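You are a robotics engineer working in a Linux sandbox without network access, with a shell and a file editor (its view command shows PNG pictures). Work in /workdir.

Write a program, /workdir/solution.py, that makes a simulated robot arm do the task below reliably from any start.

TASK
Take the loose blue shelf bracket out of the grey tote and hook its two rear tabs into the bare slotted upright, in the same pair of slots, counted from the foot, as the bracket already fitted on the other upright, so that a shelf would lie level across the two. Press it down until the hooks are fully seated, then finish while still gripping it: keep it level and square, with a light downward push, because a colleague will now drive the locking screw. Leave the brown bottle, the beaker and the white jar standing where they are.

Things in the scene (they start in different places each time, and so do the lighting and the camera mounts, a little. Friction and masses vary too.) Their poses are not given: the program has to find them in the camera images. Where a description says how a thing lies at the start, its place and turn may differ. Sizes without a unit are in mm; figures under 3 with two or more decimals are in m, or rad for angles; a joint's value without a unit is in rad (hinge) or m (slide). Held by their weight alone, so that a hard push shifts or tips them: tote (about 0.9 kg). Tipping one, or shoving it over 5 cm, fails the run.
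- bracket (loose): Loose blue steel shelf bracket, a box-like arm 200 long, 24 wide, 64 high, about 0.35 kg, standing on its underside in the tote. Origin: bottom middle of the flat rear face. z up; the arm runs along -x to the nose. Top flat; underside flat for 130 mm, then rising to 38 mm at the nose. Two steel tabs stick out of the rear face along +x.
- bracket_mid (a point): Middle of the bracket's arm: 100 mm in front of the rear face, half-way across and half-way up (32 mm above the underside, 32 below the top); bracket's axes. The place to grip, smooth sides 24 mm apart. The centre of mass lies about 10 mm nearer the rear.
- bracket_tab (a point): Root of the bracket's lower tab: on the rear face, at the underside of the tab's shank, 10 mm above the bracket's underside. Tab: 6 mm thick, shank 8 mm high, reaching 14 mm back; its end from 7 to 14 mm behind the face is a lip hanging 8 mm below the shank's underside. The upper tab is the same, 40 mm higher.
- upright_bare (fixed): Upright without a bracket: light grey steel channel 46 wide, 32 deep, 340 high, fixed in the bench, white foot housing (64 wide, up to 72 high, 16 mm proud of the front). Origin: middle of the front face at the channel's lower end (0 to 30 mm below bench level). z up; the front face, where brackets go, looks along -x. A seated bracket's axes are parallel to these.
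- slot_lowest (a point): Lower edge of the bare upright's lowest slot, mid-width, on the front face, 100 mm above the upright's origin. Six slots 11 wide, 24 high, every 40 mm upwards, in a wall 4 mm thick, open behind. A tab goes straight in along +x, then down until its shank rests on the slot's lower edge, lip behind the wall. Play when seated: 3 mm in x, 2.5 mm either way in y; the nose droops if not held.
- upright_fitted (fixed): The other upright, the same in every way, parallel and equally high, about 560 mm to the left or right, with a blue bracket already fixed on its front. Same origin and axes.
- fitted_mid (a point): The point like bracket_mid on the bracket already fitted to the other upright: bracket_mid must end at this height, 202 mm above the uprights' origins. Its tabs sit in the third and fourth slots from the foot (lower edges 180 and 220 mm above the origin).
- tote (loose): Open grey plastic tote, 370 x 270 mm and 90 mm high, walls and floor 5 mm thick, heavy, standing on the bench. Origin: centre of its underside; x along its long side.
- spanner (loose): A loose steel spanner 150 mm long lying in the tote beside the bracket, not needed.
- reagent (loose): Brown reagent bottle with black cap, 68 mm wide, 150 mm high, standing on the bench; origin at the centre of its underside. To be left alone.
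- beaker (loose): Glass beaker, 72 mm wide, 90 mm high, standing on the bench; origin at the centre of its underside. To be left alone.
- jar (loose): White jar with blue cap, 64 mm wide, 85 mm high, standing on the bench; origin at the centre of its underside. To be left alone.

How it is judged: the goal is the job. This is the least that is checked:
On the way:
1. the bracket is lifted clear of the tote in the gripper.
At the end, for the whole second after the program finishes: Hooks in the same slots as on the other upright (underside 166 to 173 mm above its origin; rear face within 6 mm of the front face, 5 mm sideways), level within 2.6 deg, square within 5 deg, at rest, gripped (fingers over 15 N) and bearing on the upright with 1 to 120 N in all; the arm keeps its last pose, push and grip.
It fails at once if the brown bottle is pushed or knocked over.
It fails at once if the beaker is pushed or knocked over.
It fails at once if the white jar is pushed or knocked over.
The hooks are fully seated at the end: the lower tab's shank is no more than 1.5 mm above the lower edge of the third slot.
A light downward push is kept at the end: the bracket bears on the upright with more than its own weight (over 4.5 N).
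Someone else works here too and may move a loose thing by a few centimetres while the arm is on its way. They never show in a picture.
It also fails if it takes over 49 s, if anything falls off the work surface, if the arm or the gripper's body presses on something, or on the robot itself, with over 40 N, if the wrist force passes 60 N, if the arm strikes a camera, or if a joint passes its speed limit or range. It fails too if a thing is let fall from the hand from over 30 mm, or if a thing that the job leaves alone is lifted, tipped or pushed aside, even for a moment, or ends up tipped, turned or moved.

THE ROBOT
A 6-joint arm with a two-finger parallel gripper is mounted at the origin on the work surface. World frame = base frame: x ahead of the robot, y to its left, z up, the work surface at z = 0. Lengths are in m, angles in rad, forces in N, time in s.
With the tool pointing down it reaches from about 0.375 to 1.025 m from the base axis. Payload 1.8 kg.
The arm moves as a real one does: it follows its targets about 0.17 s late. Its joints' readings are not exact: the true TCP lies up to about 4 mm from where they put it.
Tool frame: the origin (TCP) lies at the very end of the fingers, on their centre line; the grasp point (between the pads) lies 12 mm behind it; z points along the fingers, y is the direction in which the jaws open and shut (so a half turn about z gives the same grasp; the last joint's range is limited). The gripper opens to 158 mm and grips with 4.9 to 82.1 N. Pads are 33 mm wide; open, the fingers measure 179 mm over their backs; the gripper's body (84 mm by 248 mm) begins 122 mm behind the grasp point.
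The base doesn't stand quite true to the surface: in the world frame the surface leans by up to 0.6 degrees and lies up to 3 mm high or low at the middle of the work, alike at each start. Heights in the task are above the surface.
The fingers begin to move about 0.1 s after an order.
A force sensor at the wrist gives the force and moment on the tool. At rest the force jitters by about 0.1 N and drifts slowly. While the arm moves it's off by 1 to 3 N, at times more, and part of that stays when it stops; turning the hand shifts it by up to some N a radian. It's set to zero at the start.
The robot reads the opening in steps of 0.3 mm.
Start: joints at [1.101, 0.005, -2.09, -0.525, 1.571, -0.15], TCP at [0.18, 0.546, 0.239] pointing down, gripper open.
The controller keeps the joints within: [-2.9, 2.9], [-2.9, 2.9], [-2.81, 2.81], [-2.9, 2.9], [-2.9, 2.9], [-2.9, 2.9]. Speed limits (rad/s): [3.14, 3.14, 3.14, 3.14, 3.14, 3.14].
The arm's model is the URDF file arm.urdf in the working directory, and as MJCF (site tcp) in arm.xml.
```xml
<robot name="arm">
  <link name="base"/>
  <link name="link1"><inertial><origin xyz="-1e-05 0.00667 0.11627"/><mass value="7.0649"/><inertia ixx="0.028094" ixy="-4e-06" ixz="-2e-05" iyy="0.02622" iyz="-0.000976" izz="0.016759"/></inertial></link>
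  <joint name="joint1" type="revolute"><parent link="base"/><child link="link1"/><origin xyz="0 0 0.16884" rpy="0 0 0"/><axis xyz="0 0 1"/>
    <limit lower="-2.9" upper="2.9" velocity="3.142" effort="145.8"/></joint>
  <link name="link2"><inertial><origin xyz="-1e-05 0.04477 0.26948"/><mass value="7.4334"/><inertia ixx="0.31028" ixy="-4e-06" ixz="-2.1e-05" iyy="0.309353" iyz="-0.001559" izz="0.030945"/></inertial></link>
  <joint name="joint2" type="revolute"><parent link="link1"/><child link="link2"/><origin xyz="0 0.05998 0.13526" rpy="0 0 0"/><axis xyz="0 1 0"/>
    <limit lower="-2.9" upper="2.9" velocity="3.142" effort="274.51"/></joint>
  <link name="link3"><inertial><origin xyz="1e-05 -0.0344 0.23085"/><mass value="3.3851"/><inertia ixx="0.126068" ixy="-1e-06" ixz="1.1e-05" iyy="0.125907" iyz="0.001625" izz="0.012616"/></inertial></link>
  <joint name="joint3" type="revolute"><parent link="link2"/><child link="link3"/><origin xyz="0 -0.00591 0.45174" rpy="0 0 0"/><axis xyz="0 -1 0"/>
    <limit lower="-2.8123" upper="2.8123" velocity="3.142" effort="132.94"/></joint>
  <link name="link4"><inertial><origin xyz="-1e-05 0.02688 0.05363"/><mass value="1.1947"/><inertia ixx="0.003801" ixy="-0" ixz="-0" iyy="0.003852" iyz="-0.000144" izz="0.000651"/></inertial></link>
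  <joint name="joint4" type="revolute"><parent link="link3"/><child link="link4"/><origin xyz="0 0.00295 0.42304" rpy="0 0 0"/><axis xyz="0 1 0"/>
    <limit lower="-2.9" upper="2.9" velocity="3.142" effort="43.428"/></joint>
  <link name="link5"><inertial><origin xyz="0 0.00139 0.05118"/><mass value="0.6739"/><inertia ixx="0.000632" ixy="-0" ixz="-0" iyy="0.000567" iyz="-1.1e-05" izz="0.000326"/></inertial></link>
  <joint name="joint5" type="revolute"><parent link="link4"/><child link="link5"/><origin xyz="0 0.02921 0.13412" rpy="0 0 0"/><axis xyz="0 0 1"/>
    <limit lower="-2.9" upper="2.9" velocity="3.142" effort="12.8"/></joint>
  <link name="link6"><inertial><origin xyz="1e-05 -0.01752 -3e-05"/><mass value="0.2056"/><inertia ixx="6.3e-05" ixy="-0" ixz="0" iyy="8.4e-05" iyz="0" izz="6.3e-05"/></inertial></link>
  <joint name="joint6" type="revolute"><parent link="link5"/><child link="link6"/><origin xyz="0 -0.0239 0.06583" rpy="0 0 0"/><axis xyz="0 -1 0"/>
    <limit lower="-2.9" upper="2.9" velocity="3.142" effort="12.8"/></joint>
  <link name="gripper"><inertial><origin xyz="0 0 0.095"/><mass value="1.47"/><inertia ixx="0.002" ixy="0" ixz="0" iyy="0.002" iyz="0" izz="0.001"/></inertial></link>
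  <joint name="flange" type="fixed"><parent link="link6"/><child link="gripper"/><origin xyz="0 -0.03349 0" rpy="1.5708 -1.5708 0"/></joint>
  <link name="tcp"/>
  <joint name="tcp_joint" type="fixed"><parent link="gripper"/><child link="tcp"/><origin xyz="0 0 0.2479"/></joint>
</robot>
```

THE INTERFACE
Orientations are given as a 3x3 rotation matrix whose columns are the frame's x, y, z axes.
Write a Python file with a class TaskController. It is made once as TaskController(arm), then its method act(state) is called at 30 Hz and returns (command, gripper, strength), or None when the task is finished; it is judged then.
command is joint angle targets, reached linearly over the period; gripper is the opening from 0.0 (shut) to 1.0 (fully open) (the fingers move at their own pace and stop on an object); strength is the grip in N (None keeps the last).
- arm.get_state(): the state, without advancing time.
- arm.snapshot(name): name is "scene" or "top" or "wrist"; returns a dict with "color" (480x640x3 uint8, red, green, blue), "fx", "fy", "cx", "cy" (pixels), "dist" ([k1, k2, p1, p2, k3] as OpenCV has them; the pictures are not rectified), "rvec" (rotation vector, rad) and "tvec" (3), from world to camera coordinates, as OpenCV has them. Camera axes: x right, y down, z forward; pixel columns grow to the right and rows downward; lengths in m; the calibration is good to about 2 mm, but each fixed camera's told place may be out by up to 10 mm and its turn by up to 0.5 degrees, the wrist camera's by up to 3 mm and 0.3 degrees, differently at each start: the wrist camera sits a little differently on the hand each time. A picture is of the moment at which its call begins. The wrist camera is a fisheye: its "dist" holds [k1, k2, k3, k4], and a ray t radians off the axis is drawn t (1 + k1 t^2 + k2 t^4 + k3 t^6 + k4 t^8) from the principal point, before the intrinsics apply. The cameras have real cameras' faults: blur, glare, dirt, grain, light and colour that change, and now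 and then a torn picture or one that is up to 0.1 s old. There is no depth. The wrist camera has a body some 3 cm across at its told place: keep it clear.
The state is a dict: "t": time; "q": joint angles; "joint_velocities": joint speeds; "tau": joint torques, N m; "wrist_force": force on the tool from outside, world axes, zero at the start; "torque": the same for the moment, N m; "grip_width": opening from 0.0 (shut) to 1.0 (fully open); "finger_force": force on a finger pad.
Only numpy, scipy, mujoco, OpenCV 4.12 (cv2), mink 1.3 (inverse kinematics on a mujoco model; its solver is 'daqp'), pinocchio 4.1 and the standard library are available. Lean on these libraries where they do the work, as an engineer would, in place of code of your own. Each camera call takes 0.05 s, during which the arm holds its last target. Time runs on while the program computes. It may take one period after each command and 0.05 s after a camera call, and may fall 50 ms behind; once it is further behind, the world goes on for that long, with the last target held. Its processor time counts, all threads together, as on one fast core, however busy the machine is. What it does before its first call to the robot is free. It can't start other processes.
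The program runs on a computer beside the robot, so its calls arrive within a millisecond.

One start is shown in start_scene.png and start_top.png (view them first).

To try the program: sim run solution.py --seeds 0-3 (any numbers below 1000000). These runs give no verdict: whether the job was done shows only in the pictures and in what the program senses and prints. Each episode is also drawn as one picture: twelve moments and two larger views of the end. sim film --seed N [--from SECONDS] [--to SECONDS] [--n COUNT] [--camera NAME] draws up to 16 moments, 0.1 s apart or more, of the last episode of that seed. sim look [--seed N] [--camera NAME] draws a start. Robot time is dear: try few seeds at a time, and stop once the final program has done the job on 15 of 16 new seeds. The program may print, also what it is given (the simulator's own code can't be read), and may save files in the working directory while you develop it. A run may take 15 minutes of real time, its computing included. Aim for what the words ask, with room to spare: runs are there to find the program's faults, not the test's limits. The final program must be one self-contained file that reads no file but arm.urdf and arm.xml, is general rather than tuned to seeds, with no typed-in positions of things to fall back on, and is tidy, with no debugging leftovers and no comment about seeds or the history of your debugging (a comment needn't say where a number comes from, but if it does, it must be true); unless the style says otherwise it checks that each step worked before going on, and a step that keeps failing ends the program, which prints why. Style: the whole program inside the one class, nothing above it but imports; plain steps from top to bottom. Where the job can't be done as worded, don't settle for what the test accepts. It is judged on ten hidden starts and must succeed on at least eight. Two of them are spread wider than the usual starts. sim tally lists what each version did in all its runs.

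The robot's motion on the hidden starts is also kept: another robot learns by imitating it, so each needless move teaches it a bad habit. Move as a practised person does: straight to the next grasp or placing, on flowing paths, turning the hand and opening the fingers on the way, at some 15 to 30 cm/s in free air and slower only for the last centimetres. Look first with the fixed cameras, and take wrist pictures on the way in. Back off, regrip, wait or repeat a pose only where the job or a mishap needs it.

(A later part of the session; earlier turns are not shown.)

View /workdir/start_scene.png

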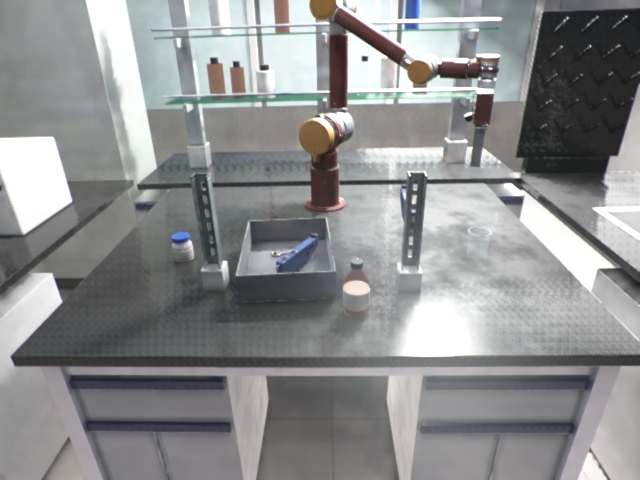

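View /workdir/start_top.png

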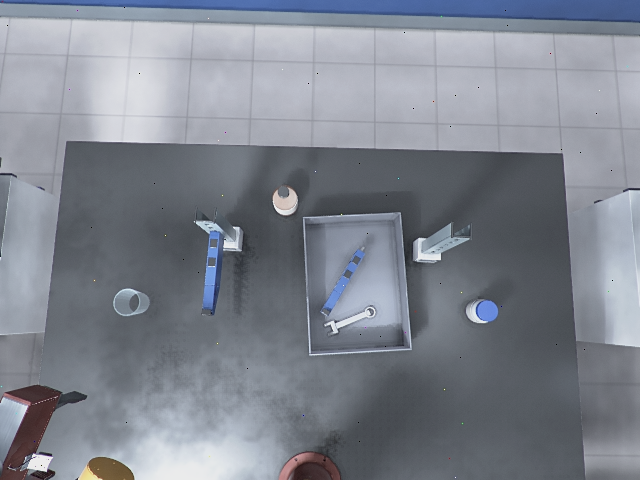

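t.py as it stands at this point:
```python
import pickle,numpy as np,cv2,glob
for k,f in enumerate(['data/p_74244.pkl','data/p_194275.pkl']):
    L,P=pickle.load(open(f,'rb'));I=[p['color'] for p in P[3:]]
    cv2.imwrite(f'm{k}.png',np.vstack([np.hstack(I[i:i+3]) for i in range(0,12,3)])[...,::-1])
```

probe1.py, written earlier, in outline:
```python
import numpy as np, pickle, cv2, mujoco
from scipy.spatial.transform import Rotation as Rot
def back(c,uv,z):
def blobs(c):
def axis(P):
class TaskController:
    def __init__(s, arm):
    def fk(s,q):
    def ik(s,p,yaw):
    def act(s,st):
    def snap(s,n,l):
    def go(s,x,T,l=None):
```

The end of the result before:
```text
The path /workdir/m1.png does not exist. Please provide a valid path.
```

```bash
cd /workdir; cat > t.py <<'E'
import pickle,numpy as np,cv2,glob
L,P=pickle.load(open('data/p_194275.pkl','rb'));I=[p['color'] for p in P[3:]]
cv2.imwrite(f'm1.png',np.vstack([np.hstack(I[i:i+3]) for i in range(0,12,3)])[...,::-1])
E
python3 t.py; mkdir -p looks; for s in $(seq 8 47); do f=$(sim look --seed $s --camera top | cut -d' ' -f2); cp $f looks/top_$s.png; done
python3 -c "
import cv2,numpy as np
I=[cv2.imread(f'looks/top_{i}.png')[160:420,110:530] for i in range(8,48)]
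cv2.imwrite('m.png',np.vstack([np.hstack(I[i:i+5]) for i in range(0,40,5)]))"
```

View /workdir/m1.png

View /workdir/m.png

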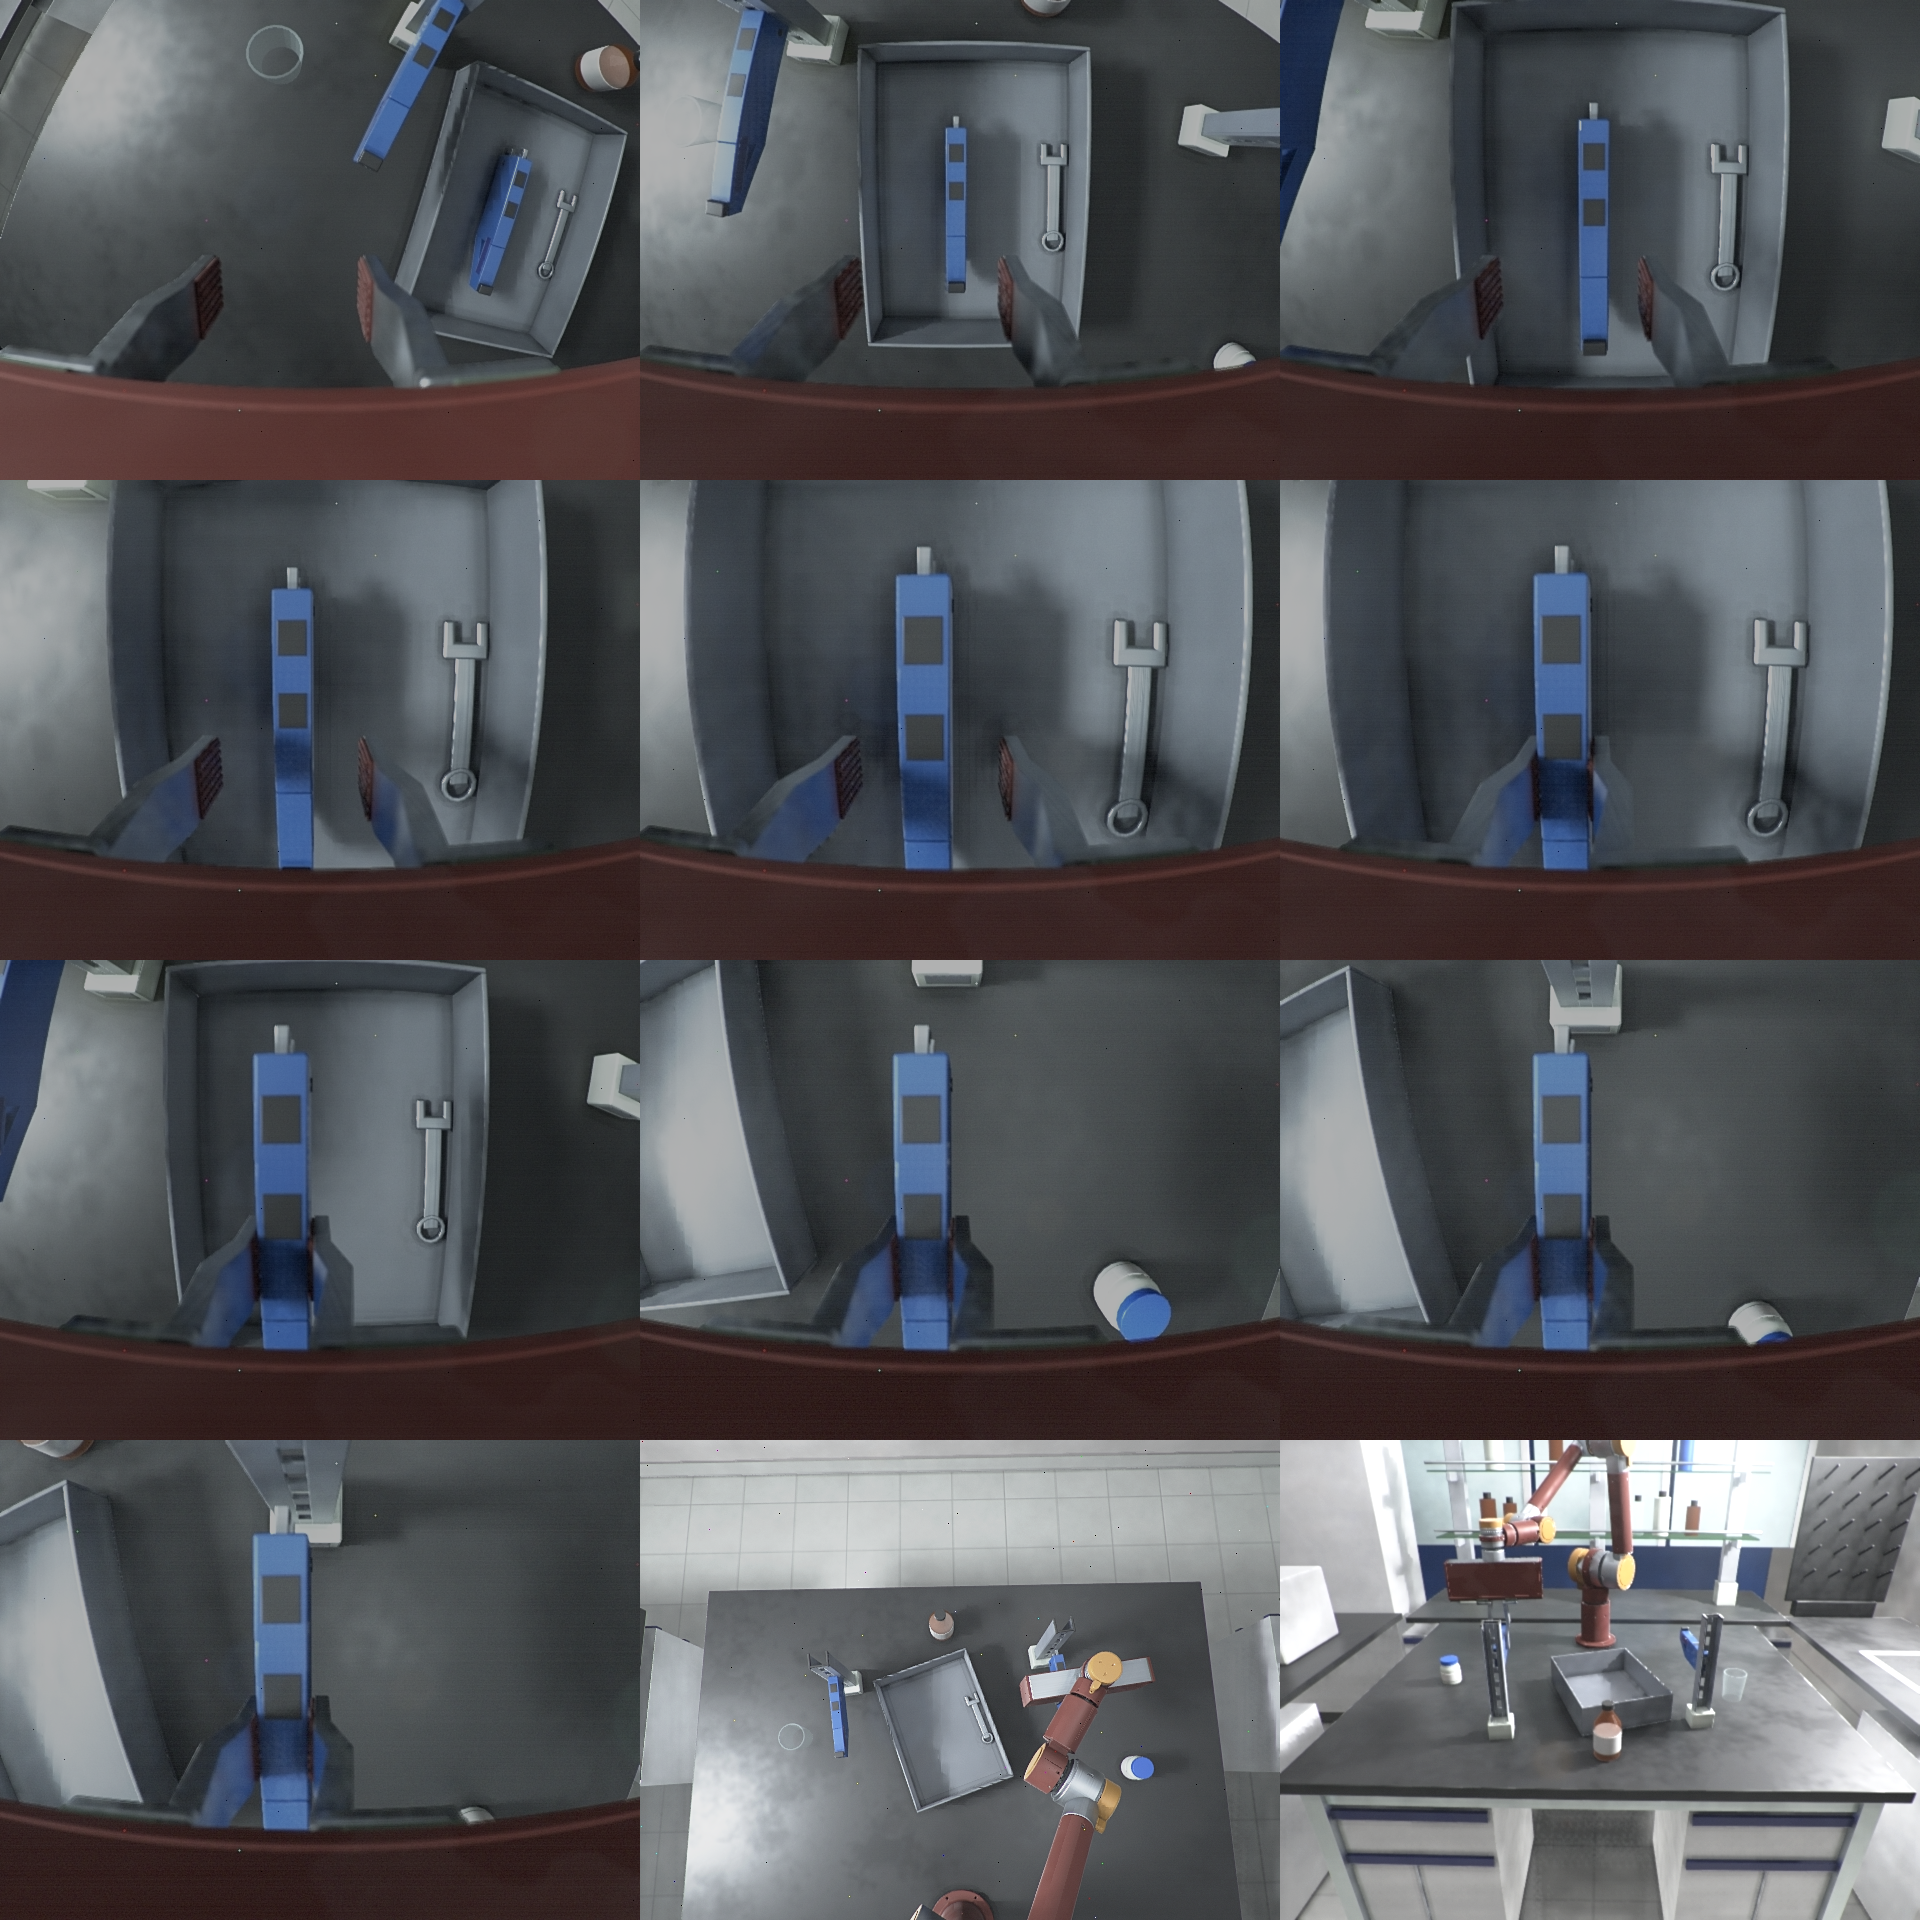

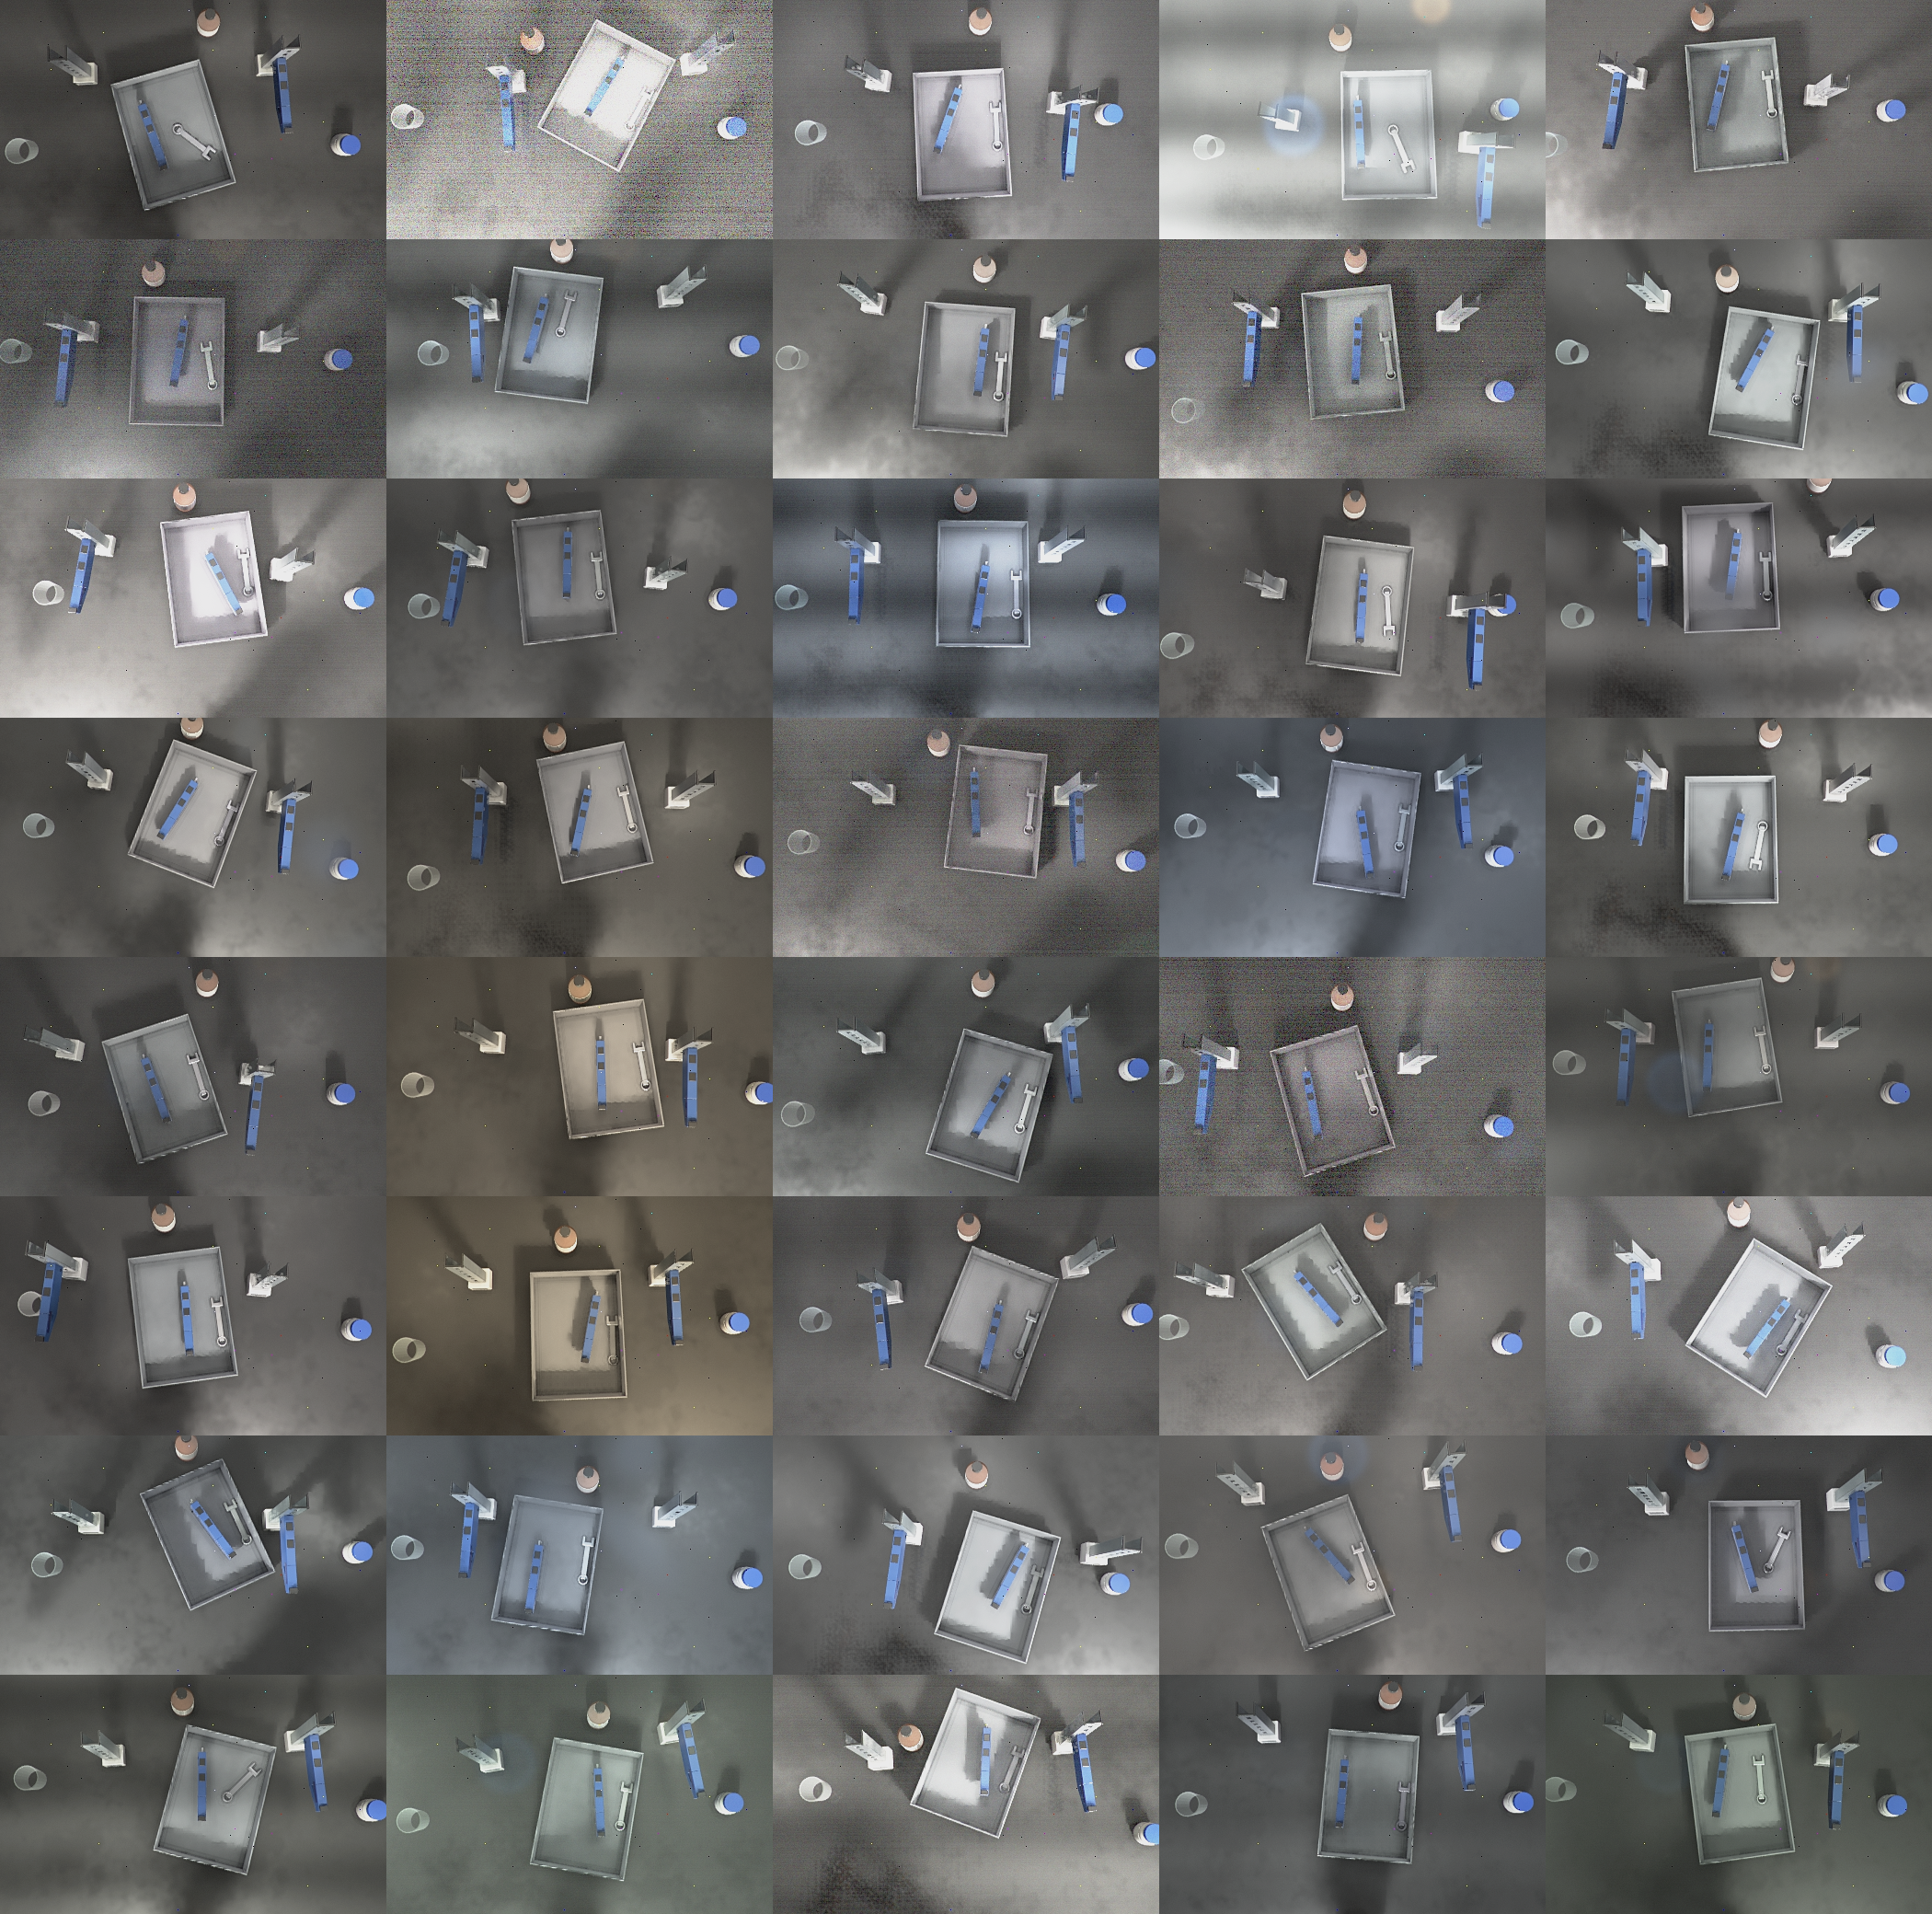

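```bash
cd /workdir; cat > t.py <<'E'
import pickle,numpy as np,cv2,glob,mujoco
np.set_printoptions(precision=4,suppress=True,linewidth=160)
L,P=pickle.load(open('data/p_194275.pkl','rb'));D={p['label']+p['name'][0]:p['color'] for p in P}
z=lambda a:cv2.resize(a,(800,800),interpolation=cv2.INTER_CUBIC)
cv2.imwrite('m1.png',np.vstack([np.hstack([z(D['up0.135w'][:160,210:370]),z(D['up0.17w'][:160,210:370])]),np.hstack([z(D['highw'][60:200,500:640]),z(D['ends'][80:320,100:340])])])[...,::-1])
m=mujoco.MjModel.from_xml_path('arm.xml');d=mujoco.MjData(m)
for st,q,x in L[235::5]:
    d.qpos[:]=st['q'];mujoco.mj_kinematics(m,d)
    print('%.2f'%st['t'],x[:3],(d.site_xpos[0]-x[:3]).round(4)*1e3,st['wrist_force'].round(2),st['torque'].round(3),round(st['grip_width']*158,1),round(st['finger_force'],1))
E
python3 t.py
```

View /workdir/m1.png

```text
8.23 [0.4864 0.0603 0.025 ] [ 0.1 -0.2  0.1] [-1.99 -0.68  0.37] [-0.153  0.089 -0.01 ] 23.7 80.0
8.40 [0.4864 0.0603 0.025 ] [ 0.1 -0.2  0.1] [-2.37 -0.88  1.5 ] [-0.139  0.229 -0.001] 23.7 80.0
8.57 [0.4864 0.0603 0.025 ] [ 0.1 -0.2  0.1] [-3.13 -0.91  2.17] [-0.12   0.34  -0.001] 23.7 80.0
8.73 [0.4864 0.0603 0.025 ] [ 0.1 -0.2  0.1] [-3.09 -0.88  2.61] [-0.13   0.414 -0.005] 23.7 80.0
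8.90 [0.4864 0.0603 0.0251] [ 0.2 -0.2  0.1] [-3.45 -0.83  3.6 ] [-0.12   0.5    0.004] 23.7 80.0
9.12 [0.4864 0.0603 0.0346] [ 0.2 -0.2 -9.4] [-3.31 -0.9   3.24] [-0.113  0.458  0.01 ] 23.7 80.0
9.28 [0.4864 0.0603 0.0682] [ -4.7   0.3 -38.5] [-2.11  0.23 -6.29] [ 0.041  0.121 -0.007] 23.7 80.0
9.45 [0.4864 0.0603 0.1178] [ -7.8   0.5 -60.6] [-3.05  0.68 -6.06] [ 0.016  0.091 -0.012] 23.7 80.0
9.62 [0.4864 0.0603 0.1631] [ -5.2   0.4 -59.4] [-2.6  -0.42 -3.37] [-0.021 -0.02  -0.005] 23.7 80.0
9.78 [0.4864 0.0603 0.1868] [ -3.7   0.3 -37.6] [-1.63 -1.09 -1.56] [-0.044  0.001 -0.007] 23.7 80.0
9.95 [0.4864 0.0603 0.19  ] [ -3.7   0.3 -13.6] [-2.   -0.51 -2.6 ] [-0.059  0.005 -0.003] 23.7 80.0
10.12 [0.4864 0.0603 0.19  ] [-4.1  0.2 -6.1] [-1.96 -0.85 -3.81] [-0.066  0.049 -0.006] 23.7 80.0
10.28 [0.4864 0.0603 0.19  ] [-1.9  0.  -2.7] [-1.39 -0.88 -3.87] [-0.062 -0.001 -0.001] 23.7 80.0
10.50 [0.4864 0.0579 0.19  ] [-0.7  2.5 -0.9] [-1.8  -0.5  -3.89] [-0.056  0.017 -0.003] 23.7 80.0
10.67 [0.4864 0.0374 0.19  ] [-0.2 20.5 -0.3] [-2.31  0.69 -4.03] [ 0.09   0.052 -0.002] 23.7 80.0
10.83 [ 0.4863 -0.0089  0.19  ] [ 2.1 48.1  1.9] [-2.96  2.46 -3.64] [0.175 0.048 0.002] 23.7 80.0
11.00 [ 0.4862 -0.0753  0.19  ] [ 4.2 71.9  3.5] [-1.57 -0.15 -3.07] [ 0.141 -0.026 -0.006] 23.7 80.0
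11.17 [ 0.4862 -0.1482  0.19  ] [ 1.3 83.4  2.5] [-2.33  0.69 -4.43] [ 0.126  0.042 -0.006] 23.7 80.0
11.33 [ 0.4861 -0.2115  0.19  ] [ 0.4 76.2  2.2] [-2.3   1.11 -3.66] [-0.107  0.017 -0.01 ] 23.7 80.0
11.50 [ 0.486  -0.2527  0.19  ] [-1.1 53.8  1.3] [-2.57 -2.08 -4.52] [-0.239  0.039  0.001] 23.7 80.0
11.67 [ 0.486  -0.2684  0.19  ] [-1.7 24.7  1.2] [-3.11 -3.14 -4.22] [-0.305  0.028 -0.014] 23.7 80.0
11.83 [ 0.486  -0.2695  0.19  ] [-1.3  5.3  0.7] [-2.36 -1.67 -3.28] [-0.248  0.028 -0.017] 23.7 80.0
12.00 [ 0.486  -0.2695  0.19  ] [-0.7  1.6 -0.1] [-1.96 -0.89 -4.26] [-0.069  0.04  -0.007] 23.7 80.0
12.17 [ 0.486  -0.2695  0.19  ] [-0.1  0.9  0. ] [-2.32 -0.37 -3.98] [-0.052  0.016 -0.008] 23.7 80.0
12.38 [ 0.4927 -0.2686  0.19  ] [-6.6 -0.5 -0. ] [-2.51 -0.44 -4.  ] [-0.048  0.056 -0.01 ] 23.7 80.0
12.55 [ 0.5159 -0.2655  0.19  ] [-25.   -6.4   0.1] [-4.09 -1.66 -3.3 ] [-0.278  0.328 -0.018] 23.7 80.0
12.72 [ 0.5338 -0.263   0.19  ] [-21.3  -6.4   0.8] [-2.96 -1.5  -2.75] [-0.112  0.04  -0.019] 23.7 80.0
12.88 [ 0.5356 -0.2628  0.19  ] [-4.  -2.9  1. ] [-0.58 -0.44 -3.51] [-0.04  -0.157 -0.001] 23.7 80.0
13.05 [ 0.5356 -0.2628  0.19  ] [-0.6 -0.3 -0.3] [-2.42 -0.24 -3.92] [-0.014  0.014 -0.015] 23.7 80.0
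13.22 [ 0.5356 -0.2628  0.19  ] [ 0.1 -0.1  0.2] [-2.01 -0.67 -3.54] [-0.051  0.026 -0.009] 23.7 80.0
13.43 [ 0.5402 -0.2622  0.19  ] [-4.6 -0.7  0.2] [-2.7  -0.29 -3.82] [-0.033  0.065 -0.01 ] 23.7 80.0
13.60 [ 0.5565 -0.26    0.19  ] [-16.4  -2.3  -0. ] [-3.34 -0.88 -4.11] [-0.064  0.14  -0.009] 23.7 80.0
13.77 [ 0.569  -0.2583  0.19  ] [-14.5  -2.2   0.1] [-1.68 -0.46 -3.87] [-0.058  0.002 -0.006] 23.7 80.0
13.93 [ 0.5702 -0.2581  0.19  ] [-3.4 -0.4 -0.3] [-1.63 -0.05 -3.9 ] [-0.033 -0.091 -0.014] 23.7 80.0
14.10 [ 0.5702 -0.2581  0.19  ] [-0.6  0.2 -0.4] [-2.49 -0.06 -3.86] [-0.035  0.013  0.005] 23.7 80.0
14.27 [ 0.5702 -0.2581  0.19  ] [-0.2  0.  -0. ] [-2.3  -0.42 -3.87] [-0.05   0.035 -0.011] 23.7 80.0
```

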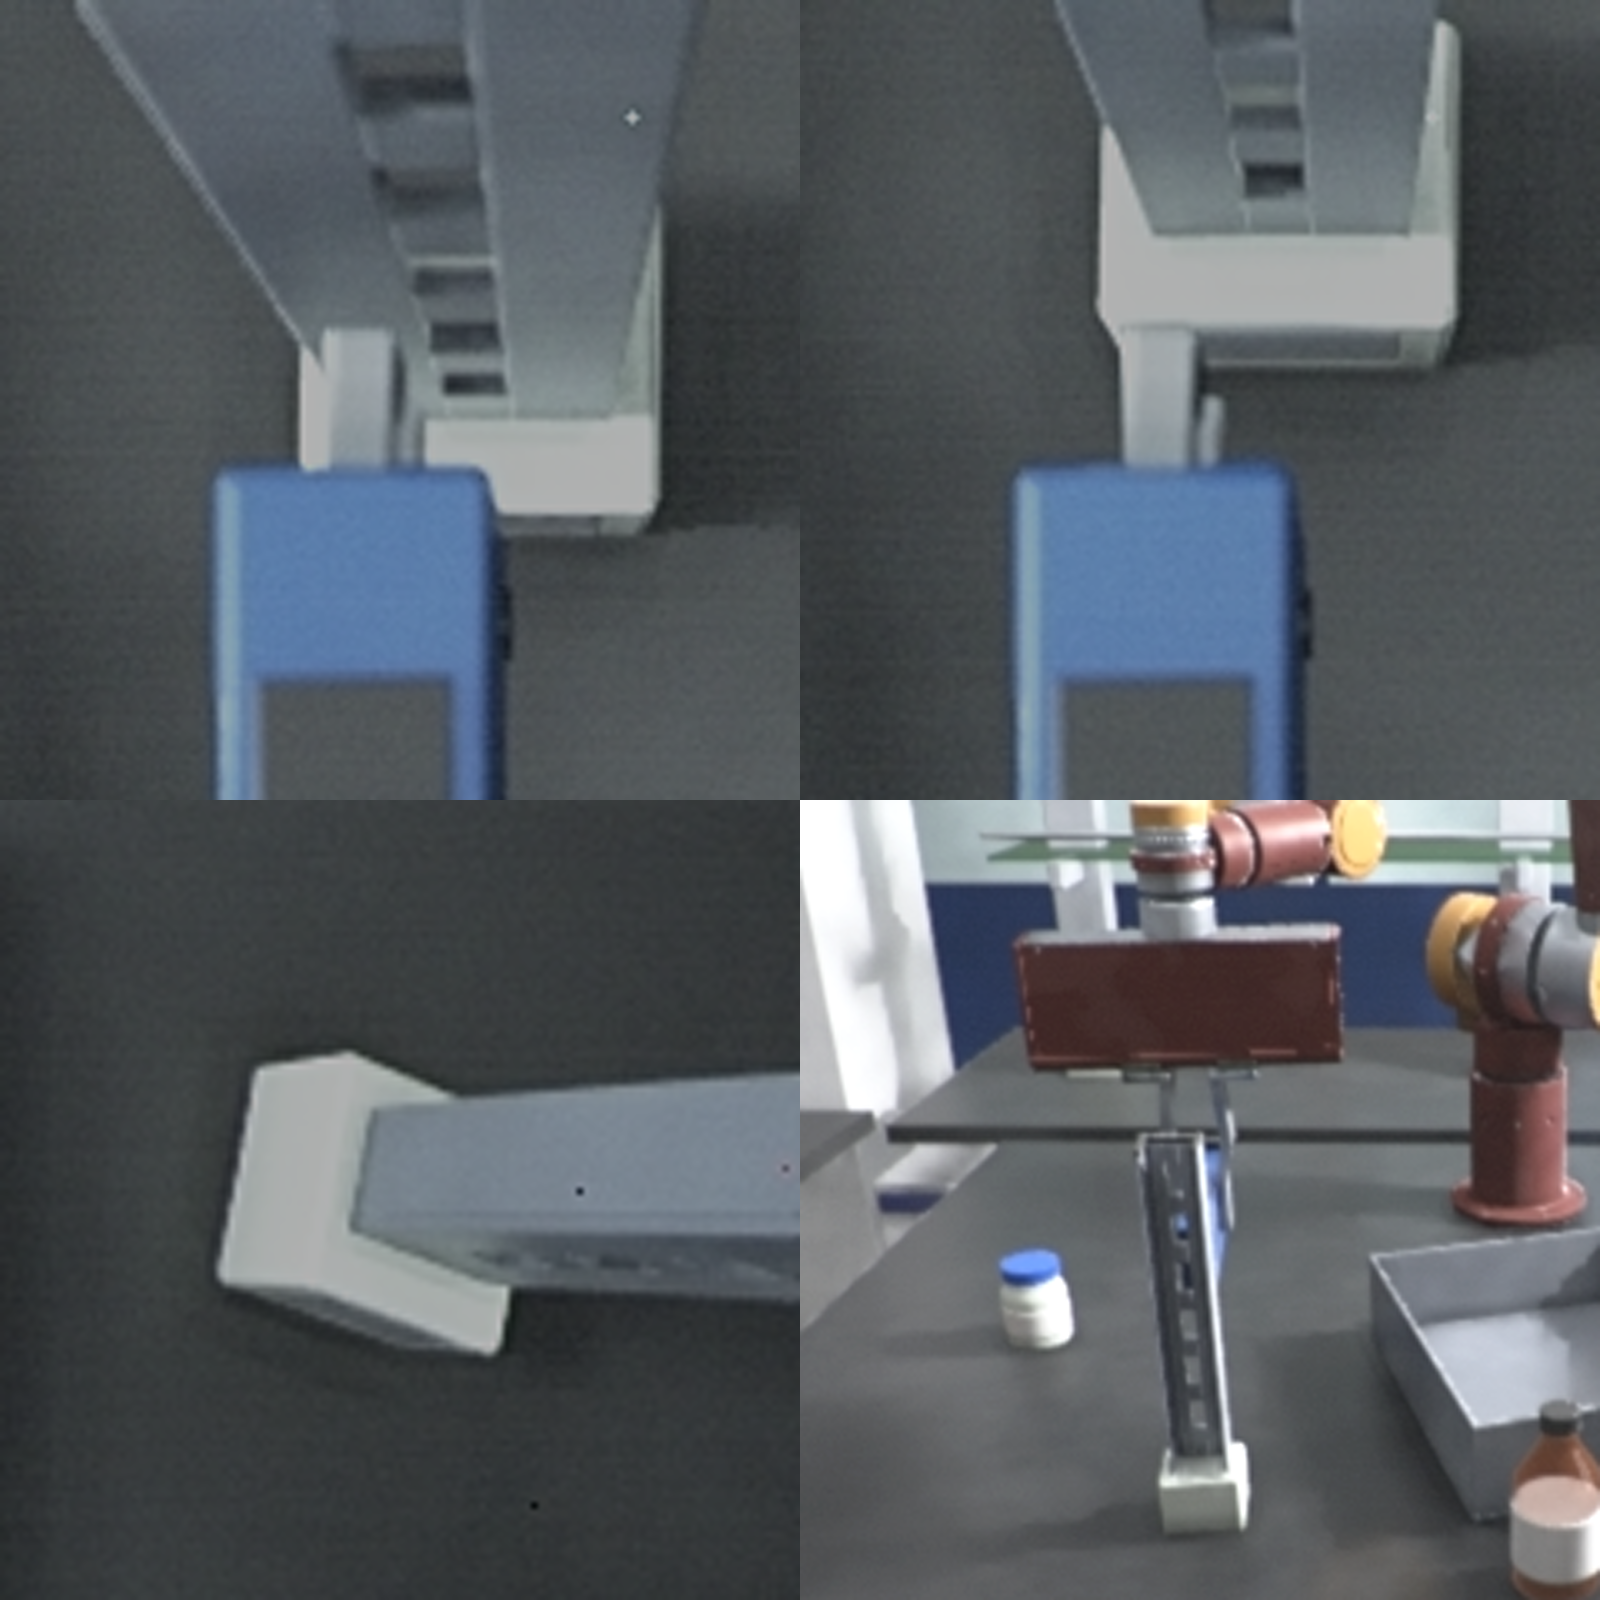

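```bash
cd /workdir; cat > t.py <<'E'
import pickle,numpy as np,cv2
from probe1 import back
L,P=pickle.load(open('data/p_194275.pkl','rb'));D={p['label']+p['name'][0]:p for p in P}
def rect(c,o,yaw,z,step,size):
    K=np.array([[c['fx'],0,c['cx']],[0,c['fy'],c['cy']],[0,0,1]]);R=cv2.Rodrigues(np.array(c['rvec']))[0]
    u=np.array([np.cos(yaw),np.sin(yaw),0]);v=np.array([-u[1],u[0],0]);O=np.r_[o,z]-.22*u-.025*v
    H=np.c_[R@u*step,R@v*step,R@O+c['tvec']]
    m=cv2.fisheye.initUndistortRectifyMap(K,np.array(c['dist'],float),np.linalg.inv(H),np.eye(3),size,cv2.CV_32FC1)
    return cv2.remap(c['color'],*m,cv2.INTER_CUBIC)
from scipy.signal import find_peaks
from scipy.ndimage import gaussian_filter1d as gf
I=[]
for k in('highw','hoverw','loww','atw'):
    a=rect(D[k],[.581,.0927],.3298,.069,.0001,(2400,500));I.append(a);b=a[...,2].astype(float)-a[...,0]
    g=abs(gf(b[210:290].mean(0),5,order=1));print(k,find_peaks(g,g.max()*.2,distance=20)[0]/10-220)
    for s in(slice(1850,1950),slice(1430,1520)):
        g=abs(gf(b[:,s].mean(1),5,order=1));print('   ',find_peaks(g,g.max()*.2,distance=20)[0]/10-25)
cv2.imwrite('m.png',cv2.resize(np.vstack(I),None,fx=.5,fy=.5)[...,::-1])
E
python3 t.py
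```

View /workdir/m.png

```text
highw [-185.7  -85.9  -65.   -41.5  -20.6   -0.9]
    [-12.8  -7.5   8.   13. ]
    [-12.8  -7.7   7.9  12.7]
hoverw [-185.3  -86.1  -64.6  -41.6  -20.6   -1.6]
    [-12.4  -8.7   8.1  11.9]
    [-12.6  -8.8   8.1  11.9]
loww [-185.4  -85.9  -64.6  -41.7  -20.6   -1.7]
    [-12.7  -9.5   7.8  11.2]
    [-12.6  -9.4   7.8  11.1]
atw [-212.6 -145.4  -85.8  -64.4  -41.6  -20.5   -1.7]
    [-12.9  -9.8   7.5  10.8]
    [-12.7  -9.9   7.5  10.6]
```

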